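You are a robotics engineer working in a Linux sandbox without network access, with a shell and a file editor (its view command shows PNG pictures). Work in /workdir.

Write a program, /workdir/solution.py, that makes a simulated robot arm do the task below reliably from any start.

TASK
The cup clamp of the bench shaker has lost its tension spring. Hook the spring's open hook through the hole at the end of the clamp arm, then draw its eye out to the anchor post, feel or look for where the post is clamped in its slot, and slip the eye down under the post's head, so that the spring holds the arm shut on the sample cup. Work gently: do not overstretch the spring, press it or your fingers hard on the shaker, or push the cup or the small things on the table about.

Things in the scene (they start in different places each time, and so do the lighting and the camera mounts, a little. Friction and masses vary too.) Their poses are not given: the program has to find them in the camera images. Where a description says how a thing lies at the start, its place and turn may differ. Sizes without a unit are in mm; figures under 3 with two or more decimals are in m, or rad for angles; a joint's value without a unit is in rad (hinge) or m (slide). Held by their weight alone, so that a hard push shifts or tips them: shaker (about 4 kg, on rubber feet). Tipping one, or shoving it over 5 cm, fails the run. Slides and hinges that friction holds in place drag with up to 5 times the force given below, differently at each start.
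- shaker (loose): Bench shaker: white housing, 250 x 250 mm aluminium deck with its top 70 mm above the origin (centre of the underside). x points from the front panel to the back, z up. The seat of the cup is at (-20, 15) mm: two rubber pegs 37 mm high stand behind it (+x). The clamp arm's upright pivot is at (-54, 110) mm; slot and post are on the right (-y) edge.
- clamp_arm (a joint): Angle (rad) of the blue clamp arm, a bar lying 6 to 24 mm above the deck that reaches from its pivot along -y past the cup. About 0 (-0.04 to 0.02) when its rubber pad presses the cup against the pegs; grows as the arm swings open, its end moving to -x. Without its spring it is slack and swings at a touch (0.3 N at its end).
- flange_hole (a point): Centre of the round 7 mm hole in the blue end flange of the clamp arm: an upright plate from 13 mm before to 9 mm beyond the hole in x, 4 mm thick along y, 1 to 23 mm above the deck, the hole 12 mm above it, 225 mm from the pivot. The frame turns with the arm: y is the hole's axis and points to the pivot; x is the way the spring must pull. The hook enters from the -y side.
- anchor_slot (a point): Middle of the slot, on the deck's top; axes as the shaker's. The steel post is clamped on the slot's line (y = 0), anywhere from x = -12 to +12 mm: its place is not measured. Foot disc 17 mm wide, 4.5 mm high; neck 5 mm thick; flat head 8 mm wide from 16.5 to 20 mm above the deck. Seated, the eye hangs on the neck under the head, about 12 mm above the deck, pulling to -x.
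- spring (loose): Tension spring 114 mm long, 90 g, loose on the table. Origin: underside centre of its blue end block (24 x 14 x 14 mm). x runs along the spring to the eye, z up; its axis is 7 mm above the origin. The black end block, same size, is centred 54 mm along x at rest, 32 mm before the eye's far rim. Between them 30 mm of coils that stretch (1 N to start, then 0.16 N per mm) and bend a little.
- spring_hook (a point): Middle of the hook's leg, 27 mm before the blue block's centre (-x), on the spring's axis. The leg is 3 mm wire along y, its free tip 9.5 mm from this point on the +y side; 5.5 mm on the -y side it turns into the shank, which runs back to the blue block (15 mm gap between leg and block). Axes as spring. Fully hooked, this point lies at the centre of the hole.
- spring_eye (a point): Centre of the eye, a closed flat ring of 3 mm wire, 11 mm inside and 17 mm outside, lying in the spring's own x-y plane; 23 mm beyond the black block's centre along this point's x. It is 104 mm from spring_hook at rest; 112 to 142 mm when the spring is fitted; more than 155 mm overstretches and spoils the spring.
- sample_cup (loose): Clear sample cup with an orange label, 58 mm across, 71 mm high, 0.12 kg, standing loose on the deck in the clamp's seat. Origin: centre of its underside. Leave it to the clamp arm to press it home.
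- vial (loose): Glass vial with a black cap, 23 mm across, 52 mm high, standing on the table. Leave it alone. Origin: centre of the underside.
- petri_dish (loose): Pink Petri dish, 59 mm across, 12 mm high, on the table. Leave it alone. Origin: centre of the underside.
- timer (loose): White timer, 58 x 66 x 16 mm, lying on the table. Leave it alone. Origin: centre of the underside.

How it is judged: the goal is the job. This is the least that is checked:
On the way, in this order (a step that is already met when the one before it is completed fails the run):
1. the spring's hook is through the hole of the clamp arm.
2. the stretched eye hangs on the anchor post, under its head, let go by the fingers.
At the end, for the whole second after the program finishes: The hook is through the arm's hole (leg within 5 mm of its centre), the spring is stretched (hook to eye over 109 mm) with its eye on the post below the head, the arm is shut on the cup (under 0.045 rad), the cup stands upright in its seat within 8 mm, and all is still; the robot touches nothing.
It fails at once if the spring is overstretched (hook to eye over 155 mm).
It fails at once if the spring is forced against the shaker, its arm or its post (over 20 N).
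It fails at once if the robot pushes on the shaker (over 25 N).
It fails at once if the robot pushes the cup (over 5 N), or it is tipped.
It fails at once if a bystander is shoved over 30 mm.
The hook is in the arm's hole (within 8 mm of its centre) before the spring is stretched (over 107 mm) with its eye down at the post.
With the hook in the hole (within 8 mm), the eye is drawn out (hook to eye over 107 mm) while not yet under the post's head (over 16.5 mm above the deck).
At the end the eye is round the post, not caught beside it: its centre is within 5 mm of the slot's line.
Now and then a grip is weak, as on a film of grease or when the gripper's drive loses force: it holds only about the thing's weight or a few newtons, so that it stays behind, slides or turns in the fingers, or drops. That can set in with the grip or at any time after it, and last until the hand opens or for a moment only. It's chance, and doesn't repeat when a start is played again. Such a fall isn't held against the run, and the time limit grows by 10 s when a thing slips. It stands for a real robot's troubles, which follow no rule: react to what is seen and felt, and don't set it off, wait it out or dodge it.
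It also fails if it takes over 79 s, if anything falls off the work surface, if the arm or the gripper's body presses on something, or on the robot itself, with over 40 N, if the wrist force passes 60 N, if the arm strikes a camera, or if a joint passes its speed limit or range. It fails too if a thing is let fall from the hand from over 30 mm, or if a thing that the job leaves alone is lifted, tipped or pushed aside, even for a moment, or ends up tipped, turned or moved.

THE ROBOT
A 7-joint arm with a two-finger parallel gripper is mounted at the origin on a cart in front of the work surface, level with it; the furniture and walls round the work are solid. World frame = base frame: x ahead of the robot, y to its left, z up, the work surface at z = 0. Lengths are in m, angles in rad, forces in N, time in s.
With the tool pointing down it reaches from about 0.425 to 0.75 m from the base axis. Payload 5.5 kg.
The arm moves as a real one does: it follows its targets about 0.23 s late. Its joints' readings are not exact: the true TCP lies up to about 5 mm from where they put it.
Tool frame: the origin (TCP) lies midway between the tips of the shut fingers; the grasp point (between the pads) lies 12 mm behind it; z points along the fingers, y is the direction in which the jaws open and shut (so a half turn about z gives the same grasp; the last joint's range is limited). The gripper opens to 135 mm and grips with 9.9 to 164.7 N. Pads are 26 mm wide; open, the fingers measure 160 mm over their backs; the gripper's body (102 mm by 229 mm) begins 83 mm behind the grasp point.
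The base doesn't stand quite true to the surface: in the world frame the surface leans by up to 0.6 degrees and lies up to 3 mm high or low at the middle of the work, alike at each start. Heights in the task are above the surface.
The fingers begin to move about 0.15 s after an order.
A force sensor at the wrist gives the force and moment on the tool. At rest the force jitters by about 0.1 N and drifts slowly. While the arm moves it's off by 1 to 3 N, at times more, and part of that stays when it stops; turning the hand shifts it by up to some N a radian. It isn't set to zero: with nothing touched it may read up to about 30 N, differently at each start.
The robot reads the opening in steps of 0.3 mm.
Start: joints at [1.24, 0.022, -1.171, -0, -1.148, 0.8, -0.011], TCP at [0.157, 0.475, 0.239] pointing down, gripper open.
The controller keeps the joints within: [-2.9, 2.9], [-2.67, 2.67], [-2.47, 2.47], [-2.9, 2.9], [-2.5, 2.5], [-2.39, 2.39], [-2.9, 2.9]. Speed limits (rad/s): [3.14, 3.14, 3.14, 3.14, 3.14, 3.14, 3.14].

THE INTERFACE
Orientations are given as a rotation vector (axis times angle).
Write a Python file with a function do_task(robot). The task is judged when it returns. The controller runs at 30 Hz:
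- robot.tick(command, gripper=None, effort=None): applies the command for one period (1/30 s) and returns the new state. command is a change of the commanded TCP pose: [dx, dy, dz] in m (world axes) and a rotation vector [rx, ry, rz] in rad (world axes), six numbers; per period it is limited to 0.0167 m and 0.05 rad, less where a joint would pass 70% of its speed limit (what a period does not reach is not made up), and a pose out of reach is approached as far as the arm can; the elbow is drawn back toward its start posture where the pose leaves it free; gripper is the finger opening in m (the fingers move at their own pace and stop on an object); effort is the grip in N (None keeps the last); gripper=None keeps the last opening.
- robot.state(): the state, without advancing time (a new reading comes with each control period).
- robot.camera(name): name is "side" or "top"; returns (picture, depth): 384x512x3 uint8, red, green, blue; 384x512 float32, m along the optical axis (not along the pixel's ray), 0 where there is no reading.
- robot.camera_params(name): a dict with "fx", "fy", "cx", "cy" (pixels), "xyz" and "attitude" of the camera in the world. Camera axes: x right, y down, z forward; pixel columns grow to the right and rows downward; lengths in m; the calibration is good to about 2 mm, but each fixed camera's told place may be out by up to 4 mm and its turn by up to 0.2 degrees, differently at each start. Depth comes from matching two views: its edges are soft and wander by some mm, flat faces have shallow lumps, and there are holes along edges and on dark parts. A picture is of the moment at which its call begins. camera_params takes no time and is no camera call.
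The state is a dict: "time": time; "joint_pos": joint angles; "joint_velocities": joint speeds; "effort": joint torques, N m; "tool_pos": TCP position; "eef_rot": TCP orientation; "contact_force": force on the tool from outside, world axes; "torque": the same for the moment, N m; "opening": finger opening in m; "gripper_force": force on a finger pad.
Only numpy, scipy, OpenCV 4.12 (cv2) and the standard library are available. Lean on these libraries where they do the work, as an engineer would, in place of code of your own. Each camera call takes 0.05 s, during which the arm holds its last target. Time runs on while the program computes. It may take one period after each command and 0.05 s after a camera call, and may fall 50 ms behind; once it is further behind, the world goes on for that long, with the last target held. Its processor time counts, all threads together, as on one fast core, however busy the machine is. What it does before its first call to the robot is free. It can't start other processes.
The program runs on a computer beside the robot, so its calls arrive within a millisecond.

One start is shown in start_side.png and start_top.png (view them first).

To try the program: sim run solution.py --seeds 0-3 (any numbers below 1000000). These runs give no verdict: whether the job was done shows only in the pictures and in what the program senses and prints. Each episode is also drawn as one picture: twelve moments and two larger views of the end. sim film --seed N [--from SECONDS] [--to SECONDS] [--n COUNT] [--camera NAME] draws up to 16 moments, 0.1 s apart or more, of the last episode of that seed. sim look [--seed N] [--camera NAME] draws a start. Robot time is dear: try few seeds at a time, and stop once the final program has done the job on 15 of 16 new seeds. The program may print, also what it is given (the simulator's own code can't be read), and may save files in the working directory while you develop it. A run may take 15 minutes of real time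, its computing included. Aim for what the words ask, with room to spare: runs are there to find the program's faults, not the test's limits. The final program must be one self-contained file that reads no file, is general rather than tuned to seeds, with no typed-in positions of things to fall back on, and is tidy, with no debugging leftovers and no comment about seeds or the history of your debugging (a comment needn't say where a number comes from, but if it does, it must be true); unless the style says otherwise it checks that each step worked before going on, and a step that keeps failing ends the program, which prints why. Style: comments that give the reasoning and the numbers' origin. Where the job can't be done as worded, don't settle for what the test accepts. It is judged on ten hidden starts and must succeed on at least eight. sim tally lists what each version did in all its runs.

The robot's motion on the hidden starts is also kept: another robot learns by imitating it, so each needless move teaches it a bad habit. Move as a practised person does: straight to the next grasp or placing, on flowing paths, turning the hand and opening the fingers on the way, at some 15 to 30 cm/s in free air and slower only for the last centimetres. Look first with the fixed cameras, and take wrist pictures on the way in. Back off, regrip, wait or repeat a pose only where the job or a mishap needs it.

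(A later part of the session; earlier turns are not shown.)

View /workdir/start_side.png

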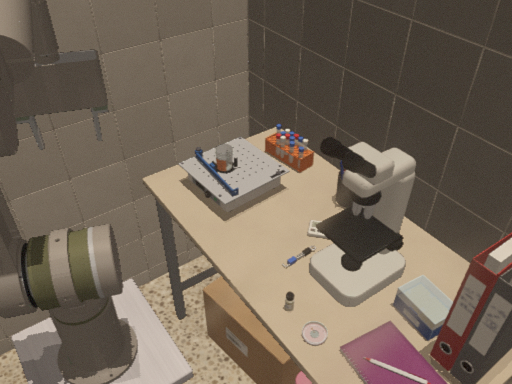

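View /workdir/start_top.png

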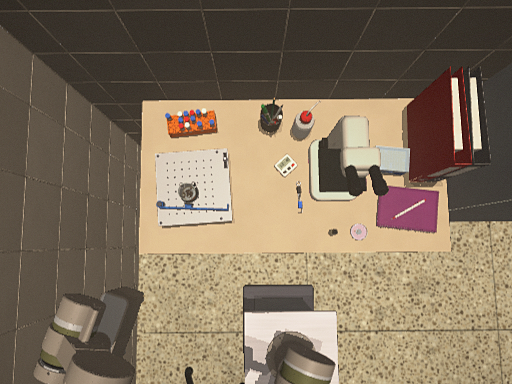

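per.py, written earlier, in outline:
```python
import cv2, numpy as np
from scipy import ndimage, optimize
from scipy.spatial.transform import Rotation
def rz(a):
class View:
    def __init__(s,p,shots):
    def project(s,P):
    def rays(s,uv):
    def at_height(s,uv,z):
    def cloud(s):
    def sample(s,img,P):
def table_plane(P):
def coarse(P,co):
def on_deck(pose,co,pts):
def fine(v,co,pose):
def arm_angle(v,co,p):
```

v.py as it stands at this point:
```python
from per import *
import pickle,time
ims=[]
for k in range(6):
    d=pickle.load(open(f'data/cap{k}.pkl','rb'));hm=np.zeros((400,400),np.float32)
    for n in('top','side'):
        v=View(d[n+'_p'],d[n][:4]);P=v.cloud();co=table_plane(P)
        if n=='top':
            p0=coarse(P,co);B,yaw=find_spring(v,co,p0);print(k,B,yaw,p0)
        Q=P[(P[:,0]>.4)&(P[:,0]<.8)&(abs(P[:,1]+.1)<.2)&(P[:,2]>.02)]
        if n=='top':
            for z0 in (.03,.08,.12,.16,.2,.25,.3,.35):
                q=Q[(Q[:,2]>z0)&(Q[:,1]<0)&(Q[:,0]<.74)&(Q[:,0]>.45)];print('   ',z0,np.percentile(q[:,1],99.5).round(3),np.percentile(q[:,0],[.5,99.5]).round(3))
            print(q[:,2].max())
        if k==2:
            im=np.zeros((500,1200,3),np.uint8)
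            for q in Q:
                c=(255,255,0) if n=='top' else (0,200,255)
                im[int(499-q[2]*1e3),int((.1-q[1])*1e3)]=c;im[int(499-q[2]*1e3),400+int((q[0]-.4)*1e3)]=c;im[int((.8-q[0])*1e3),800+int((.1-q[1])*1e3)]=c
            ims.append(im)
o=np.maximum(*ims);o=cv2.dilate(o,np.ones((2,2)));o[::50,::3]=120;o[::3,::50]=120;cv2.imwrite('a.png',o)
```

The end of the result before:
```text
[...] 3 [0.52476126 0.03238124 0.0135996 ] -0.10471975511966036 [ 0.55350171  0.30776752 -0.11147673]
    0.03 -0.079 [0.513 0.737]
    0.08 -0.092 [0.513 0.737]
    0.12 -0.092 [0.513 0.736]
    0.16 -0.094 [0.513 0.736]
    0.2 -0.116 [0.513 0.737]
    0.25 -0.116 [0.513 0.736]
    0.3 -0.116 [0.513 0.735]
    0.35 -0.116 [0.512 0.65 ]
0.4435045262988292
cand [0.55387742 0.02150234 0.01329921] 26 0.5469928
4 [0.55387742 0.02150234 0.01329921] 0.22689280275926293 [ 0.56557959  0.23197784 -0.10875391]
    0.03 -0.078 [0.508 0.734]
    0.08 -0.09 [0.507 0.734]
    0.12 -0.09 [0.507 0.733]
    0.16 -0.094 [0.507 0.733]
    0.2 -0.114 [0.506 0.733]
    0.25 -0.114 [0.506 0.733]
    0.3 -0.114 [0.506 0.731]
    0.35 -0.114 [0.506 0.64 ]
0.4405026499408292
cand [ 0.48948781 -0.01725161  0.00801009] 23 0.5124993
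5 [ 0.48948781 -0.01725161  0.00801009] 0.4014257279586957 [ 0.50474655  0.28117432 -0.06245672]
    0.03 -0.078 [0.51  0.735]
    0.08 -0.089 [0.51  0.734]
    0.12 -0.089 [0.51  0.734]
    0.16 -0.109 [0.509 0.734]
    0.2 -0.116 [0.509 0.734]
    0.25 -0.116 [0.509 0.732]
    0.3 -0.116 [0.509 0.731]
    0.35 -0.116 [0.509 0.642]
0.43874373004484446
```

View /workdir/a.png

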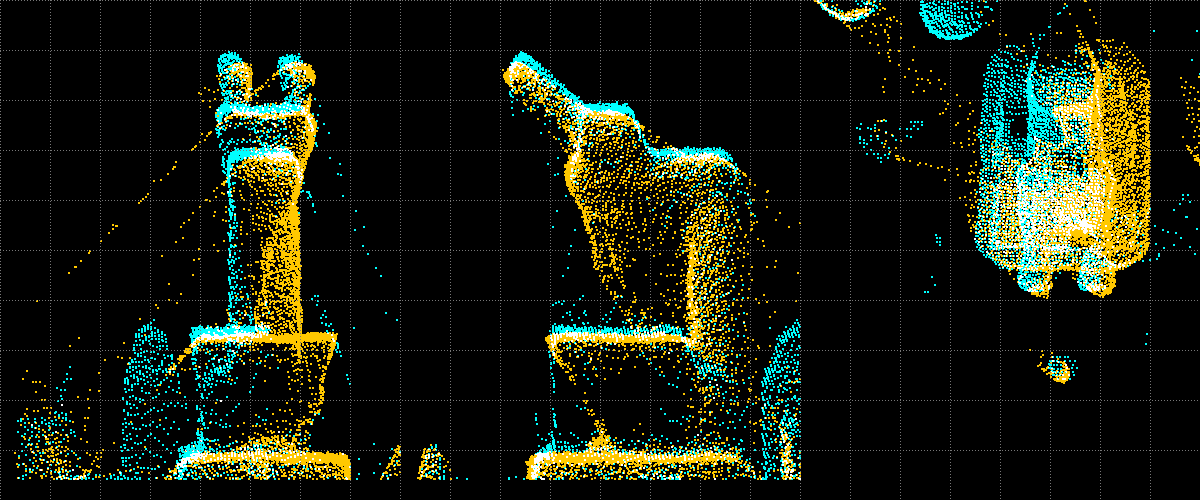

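```bash
cd /workdir; ls data; cat > e1.py <<'E'
def do_task(robot):
    vs={}
    for n in('top','side'):
        v=View(robot.camera_params(n),[robot.camera(n)]);P=v.cloud();co=table_plane(P)
        if n=='top':p0=coarse(P,co)
        p0=fine(v,co,p0)[0];vs[n]=(v,co,p0)
    v,co,p=vs['top'];A=arm_angle(v,co,p);B,yaw=find_spring(v,co,p);print(p,A,B,yaw,robot.state()['time'])
    a=Arm(robot);pics=[]
    def snap(t):pics.append((t,a.s,{n:robot.camera(n) for n in('top','side')}))
    G=B+rz(yaw)@[.008,0,0];G[2]=G[:2]@co[:2]+co[2];pit=-.35
    try:
        a.tag='go';a.move([([.45,.36,.24],1.6,0),([G[0]-.02,G[1]+.03,.12],1.6,.8),(G+[0,0,.018],1.3,.6)],hand(yaw,pit),gripper=.04,effort=40)
        a.wait(.5);snap('pre')
        a.tag='table';c=a.probe([0,0,-1],.01,.026,3);print('table',c,G);tz=c[2]-G[2]
        a.move([(c+[0,0,.0015],.3,0)]);a.tag='grip';a.wait(1,gripper=0);print(a.s['opening'],a.s['gripper_force']);snap('grip')
        a.tag='lift';a.move([(a.pos+[0,0,.02],.5,0)]);a.wait(.6);snap('lift')
        H=on_deck(p,co,np.array([0,-.225,0])@rz(-A).T+PIVOT);y2=p[2]-A
        T=H+rz(y2)@[.035,-.024,tz+.0065]
        a.tag='carry';a.move([(a.pos+[0,0,.08],.8,0),(T+[0,0,.02],1.5,.4),(T,.5,.2)],hand(y2,pit));a.wait(1);snap('hook')
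        a.tag='in';c=a.probe(rz(y2)@[0,1,0],.012,.035,3);print('flange',rz(-y2)@(c-H));a.wait(.5);snap('in')
        a.move([(c-rz(y2)@[0,.001,0],.3,0)])
        a.tag='shut';c=a.probe(rz(p[2]-A/2)@[1,0,0],.02,A*.225+.012,3);print('shut',c if c is None else rz(-y2)@(c-H),A*.225);a.wait(.5);snap('shut')
        a.move([(a.pos-rz(p[2])@[.004,0,0],.3,0)],hand(p[2],pit))
        a.tag='deck';c=a.probe([0,0,-1],.006,.012,3);print('deck',c,H,tz);snap('deck')
        a.move([(c+[0,0,.002],.3,0)]);a.tag='rel';a.wait(.8,gripper=.03);snap('rel')
        a.tag='over';a.move([(a.pos+rz(p[2])@[.044,0,.01],1,0)],hand(p[2]));a.wait(.6);snap('over')
        a.tag='up';a.move([(a.pos+[0,0,.1],1,0)]);a.wait(.6);snap('up')
        a.move([(a.pos,1.5,0)],Rotation.from_euler('x',-.3)*hand(p[2]+.8,.3));a.wait(.6);snap('turn')
    finally:
        pickle.dump((a.log,pics,vs['top'][1:],vs['side'][1:],{n:robot.camera_params(n) for n in vs}),open('/workdir/data/e1.pkl','wb'))
E
cat per.py mot.py e1.py > x.py; sim run x.py --seeds 3; ls pics
```

```text
cap0.pkl
cap1.pkl
cap2.pkl
cap3.pkl
cap4.pkl
cap5.pkl
seed 3: ran (27.32 s, 0.09 s of it while the program computed)
  peaks (forces smoothed over 0.04 s; joint_speed as a share of its limit): {'wrist_N': 23.07, 'joint_speed': 0.5}
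  printed:
    cand [ 0.50448016 -0.0266439   0.01741713] 25 0.5150608
    [0.57197578 0.37654139 0.02149715] 0.09496585624929228 [ 0.50448016 -0.0266439   0.01741713] -0.15707963267949054 0.1
    table [ 0.51260645 -0.0270085   0.00610551] [ 0.51238167 -0.02789537  0.00658762]
    0.013715999999999999 48.3311305294319
    flange [0.03504279 0.00678476 0.00646891]
    shut [0.0624192  0.00790971 0.00700358] 0.021367317656090765
    deck [0.56306145 0.2642127  0.08297452] [0.49910816 0.26096218 0.07717463] -0.00048210913379188
seed 3 drawn, picture: /workdir/pics/film_8_3.png
1 run
film_7_3.png
film_8_3.png
look_1.png
```

View /workdir/pics/film_8_3.png

```bash
cd /workdir; cat > pl.py <<'E'
import numpy as np,cv2
def plot(log,fn,t0=0,t1=1e9):
    log=[l for l in log if t0<=l['time']<=t1]
    t=np.array([l['time'] for l in log]);W=1800;rows=[]
    def row(Y,name,h=220):
        im=np.full((h,W,3),255,np.uint8);lo,hi=Y.min(),Y.max()+1e-9
        X=((t-t[0])/(t[-1]-t[0])*(W-1)).astype(int)
        for s in range(int(t[0])+1,int(t[-1])+1):
            x=int((s-t[0])/(t[-1]-t[0])*W);im[:,x]=225;cv2.putText(im,str(s),(x,h-3),0,.4,(0,0,0))
        for j in range(Y.shape[1]):cv2.polylines(im,[np.c_[X,(h-5-(Y[:,j]-lo)/(hi-lo)*(h-10)).astype(int)]],False,[(0,0,255),(0,160,0),(255,0,0)][j])
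        cv2.putText(im,f'{name} {lo:.3f}..{hi:.3f}',(5,30),0,.5,(0,0,0));last=None
        for l,x in zip(log,X):
            if l.get('tag')!=last:last=l.get('tag');cv2.putText(im,str(last),(x,12),0,.45,(120,0,120));im[:,x]=(255,180,255)
        im[-1]=0;rows.append(im)
    g=lambda k:np.array([l[k] for l in log])
    F=g('contact_force');row(np.clip(F-F[0],-12,12),'F',420);T=g('torque');row(np.clip(T-T[0],-2,2),'T');row(g('tool_pos')-g('tool_pos')[-1],'pos');row(np.clip(g('tool_pos')-g('cmd'),-.003,.003),'err');row(np.c_[g('opening')*1e3,g('gripper_force')],'open',140)
    cv2.imwrite(fn,np.vstack(rows))
E
cat > v.py <<'E'
from per import *
from pl import *
import pickle
log,pics,t,s,cp=pickle.load(open('data/e1.pkl','rb'));plot(log,'b.png')
o=[]
for tag,st,im in pics:
    print(tag,st['tool_pos'],st['joint_pos'].round(2))
    col=[]
    for n in('side','top'):
        v=View(cp[n],[im[n]]);u=v.project(st['tool_pos']).astype(int);r=cv2.resize(cv2.getRectSubPix(im[n][0],(90,90 if n=='side' else 50),(float(u[0]),float(u[1]-(15 if n=='side' else 0)))),None,fx=4,fy=4,interpolation=cv2.INTER_CUBIC);col.append(r)
    o.append(np.vstack(col));cv2.putText(o[-1],tag,(5,20),0,.7,(255,255,0))
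o=o[:1]+o[2:]
cv2.imwrite('a.png',np.vstack([np.hstack(o[:5]),np.hstack(o[5:10])])[...,::-1])
E
python3 v.py
```

View /workdir/a.png

View /workdir/b.png

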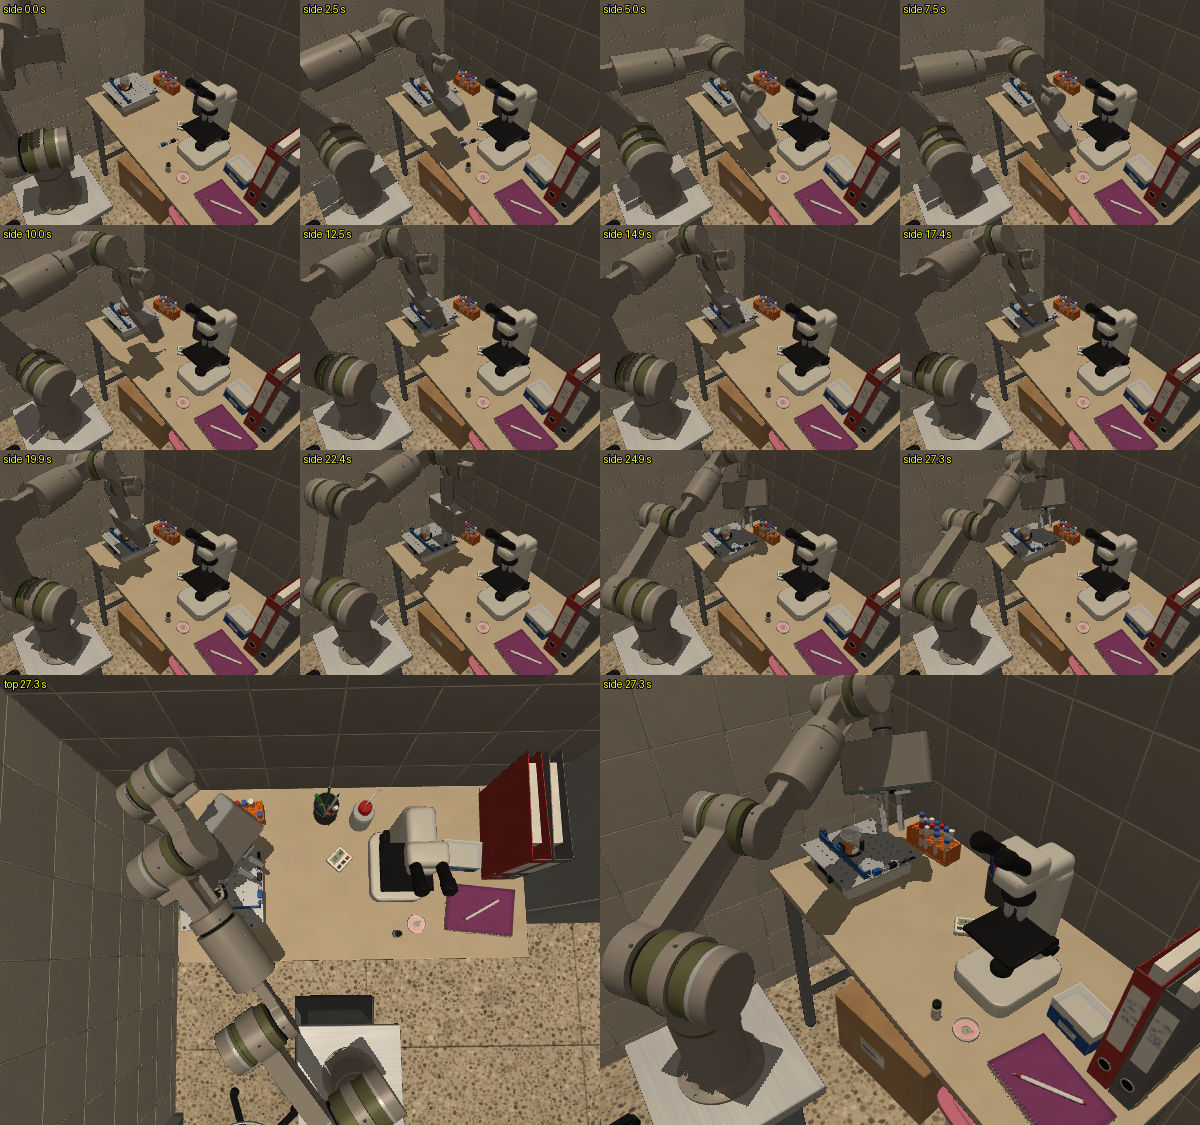

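```text
pre [ 0.51282864 -0.02748591  0.02542484] [-0.01 -0.36 -2.02 -0.05 -1.04  0.1   0.16]
grip [ 0.51324702 -0.02703735  0.00601856] [-0.01 -0.35 -2.05 -0.05 -1.    0.09  0.16]
lift [ 0.51284904 -0.02648522  0.02795051] [-0.01 -0.37 -2.02 -0.05 -1.02  0.12  0.16]
hook [0.53320303 0.23546321 0.08398968] [ 0.6  -0.12 -1.71 -0.23 -0.97  0.3   0.71]
in [0.53465039 0.26564316 0.08341286] [ 0.66 -0.06 -1.66 -0.24 -0.97  0.32  0.77]
shut [0.56440739 0.26420084 0.08341137] [ 0.61  0.01 -1.59 -0.23 -0.94  0.34  0.72]
deck [0.56306145 0.2642127  0.08297452] [ 0.59 -0.02 -1.62 -0.2  -0.94  0.31  0.6 ]
rel [0.56345365 0.26419394 0.0852953 ] [ 0.59 -0.02 -1.62 -0.2  -0.94  0.31  0.6 ]
over [0.60710875 0.26559907 0.09574635] [ 0.4   0.47 -0.99 -0.   -0.89  0.8   0.38]
up [0.60576855 0.26493383 0.19520287] [ 0.4   0.48 -0.79 -0.   -0.9   0.98  0.38]
turn [0.60656602 0.26512047 0.19524327] [ 0.59  1.25 -0.02 -0.41  0.01  2.31 -0.41]
```

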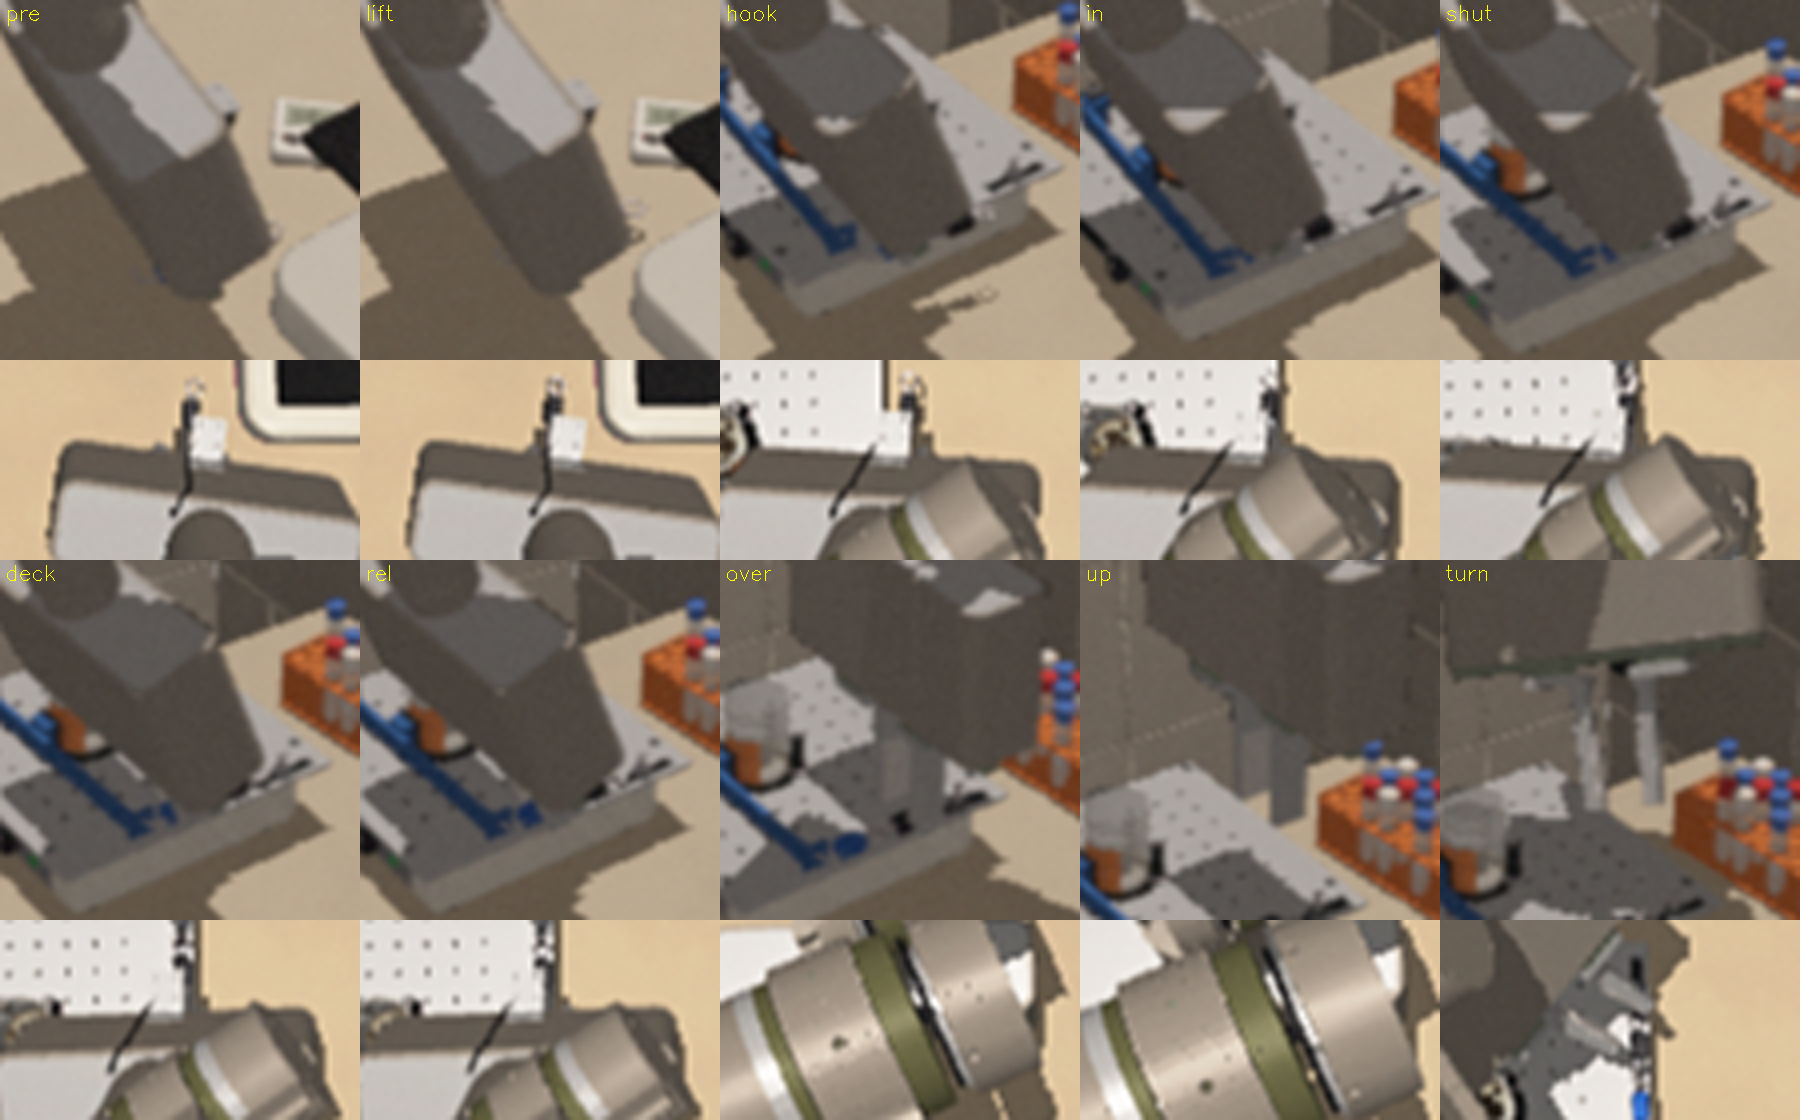

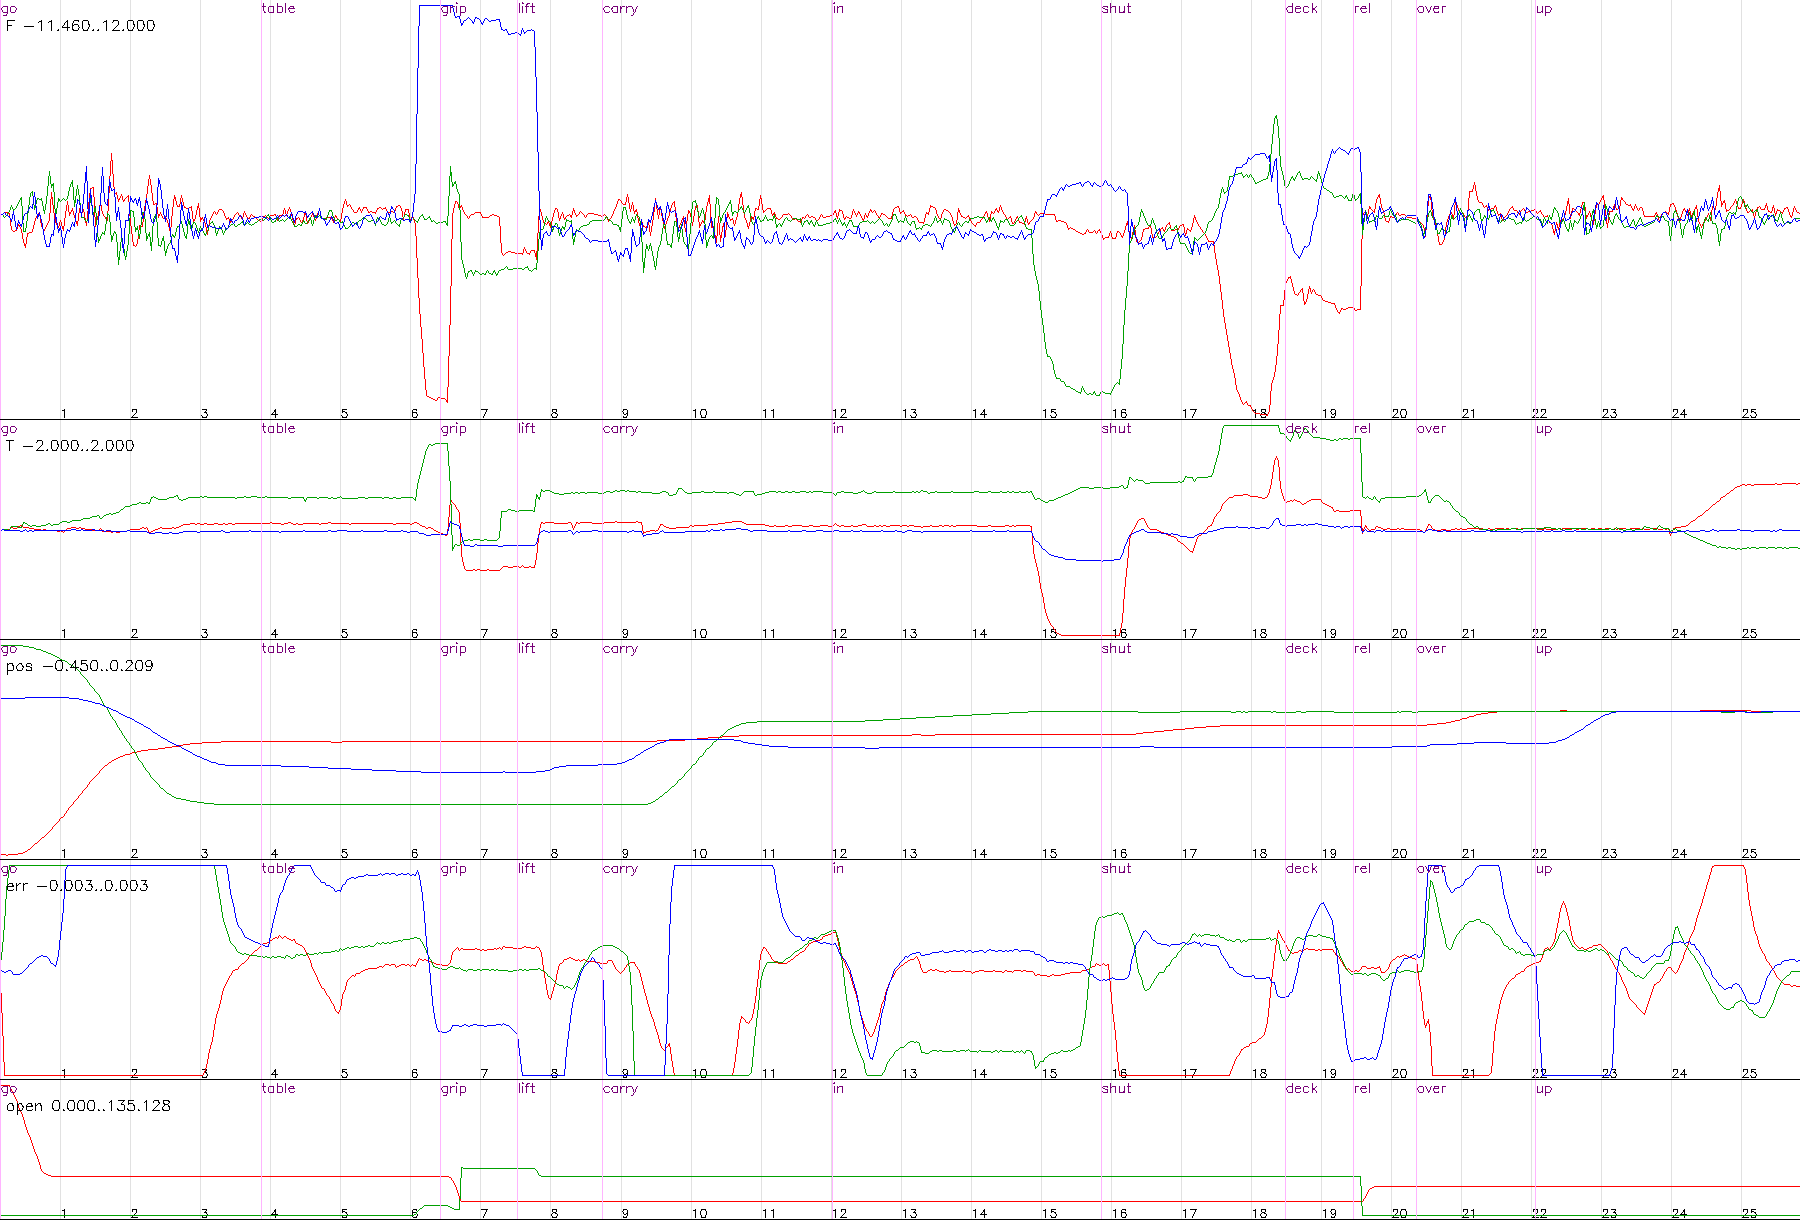

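```bash
cd /workdir; cat > v.py <<'E'
from per import *
import pickle
log,pics,t,s,cp=pickle.load(open('data/e1.pkl','rb'))
im=np.zeros((1100,1800,3),np.uint8)
for tag,st,ims in pics:
    for n in('side','top'):
        v=View(cp[n],[ims[n]]);D=v.depth;bad=(cv2.dilate(D,np.ones((3,3)))-cv2.erode(D,np.ones((3,3))))>.03;v.depth=np.where(bad,0,D)
        P=v.cloud();Rm=Rotation.from_rotvec(st['eef_rot']).as_matrix();Q=(P-st['tool_pos'])@Rm
        m=(abs(Q[:,0])<.149)&(abs(Q[:,1])<.149)&(Q[:,2]>-.53)&(Q[:,2]<.01)&(P[:,2]>.095)&~((P[:,1]<-.08)&(P[:,0]>.505))
        Q=Q[m]*2000;c=(255,255,0) if n=='top' else (0,200,255)
        im[(1080+Q[:,2]).astype(int),(300+Q[:,0]).astype(int)]=c;im[(1080+Q[:,2]).astype(int),(900+Q[:,1]).astype(int)]=c
        q=Q[Q[:,2]>-440];im[(300+q[:,0]).astype(int),(1500+q[:,1]).astype(int)]=c
        q=Q[Q[:,2]<-440];im[(800+q[:,0]).astype(int).clip(0,1099),(1500+q[:,1]).astype(int)]=c
im[80::100,::3]=120;im[::3,::100]=120;cv2.imwrite('a.png',im)
# product-of-exponentials fit
q=np.array([l['joint_pos'] for l in log]);p=np.array([l['tool_pos'] for l in log]);R=Rotation.from_rotvec([l['eef_rot'] for l in log])
import itertools
best=[]
qq=q[::40];RR=R[::40]
for ax in itertools.product([(0,0,1),(0,0,-1)],*[[(0,1,0),(0,-1,0),(0,0,1),(0,0,-1)]]*6):
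    M=Rotation.identity(len(qq))
    for j in range(7):M=M*Rotation.from_rotvec(qq[:,j,None]*np.array(ax[j]))
    E=M.inv()*RR;best.append(((E*E[0].inv()).magnitude().max(),ax,E[0].as_rotvec()))
best.sort(key=lambda b:b[0]);print(best[:3]);ax=best[0][1]
M=Rotation.identity(len(q));A=[np.tile([[0],[0],[1]],(len(q),1,1))]
for j in range(7):
    M=M*Rotation.from_rotvec(q[:,j,None]*np.array(ax[j]));A.append(M.as_matrix()[:,:,1:])
A=np.concatenate(A,2).reshape(-1,15);x=np.linalg.lstsq(A,p.ravel(),rcond=1e-6)[0];print(x.round(4),abs(A@x-p.ravel()).max())
E
python3 v.py; for s in $(seq 10 29); do sim look --seed $s --camera top >/dev/null; done; ls pics; python3 -c "
import cv2,numpy as np,glob
f=[cv2.imread(glob.glob(f'pics/look_{s}*')[0]) for s in range(10,30)];print(f[0].shape)
f=[cv2.resize(i[85:270,140:420],None,fx=1.5,fy=1.5) for i in f]
cv2.imwrite('b.png',np.vstack([np.hstack(f[i:i+4]) for i in range(0,20,4)]))"
```

View /workdir/a.png

View /workdir/b.png

```text
[(np.float64(1.3842884867942185e-15), ((0, 0, 1), (0, 1, 0), (0, -1, 0), (0, 0, 1), (0, -1, 0), (0, 1, 0), (0, 0, 1)), array([-2.68882139e-17,  6.68410639e-17,  8.88163544e-16])), (np.float64(0.5432654779183689), ((0, 0, 1), (0, 1, 0), (0, -1, 0), (0, 1, 0), (0, -1, 0), (0, 1, 0), (0, 0, 1)), array([-4.28694230e-05, -4.71853232e-05, -1.72141410e-05])), (np.float64(0.5432660018585642), ((0, 0, 1), (0, 1, 0), (0, -1, 0), (0, -1, 0), (0, -1, 0), (0, 1, 0), (0, 0, 1)), array([-4.39349032e-05,  4.61956296e-05, -1.72121142e-05]))]
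[ 0.1393  0.0071  0.1393  0.0071  0.3138  0.0071  0.2123 -0.0052  0.2123
 -0.0052  0.1367 -0.0052  0.2075 -0.      0.2075] 6.938893903907228e-16
film_7_3.png
film_8_3.png
look_1.png
look_10.png
look_11.png
look_12.png
look_13.png
look_14.png
look_15.png
look_16.png
look_17.png
look_18.png
look_19.png
look_2.png
look_20.png
look_21.png
look_3.png
look_4.png
look_5.png
look_6.png
look_7.png
look_8.png
look_9.png
Traceback (most recent call last):
  File "<string>", line 3, in <module>
    f=[cv2.imread(glob.glob(f'pics/look_{s}*')[0]) for s in range(10,30)];print(f[0].shape)
                  ~~~~~~~~~~~~~~~~~~~~~~~~~~~~^^^
IndexError: list index out of range
```

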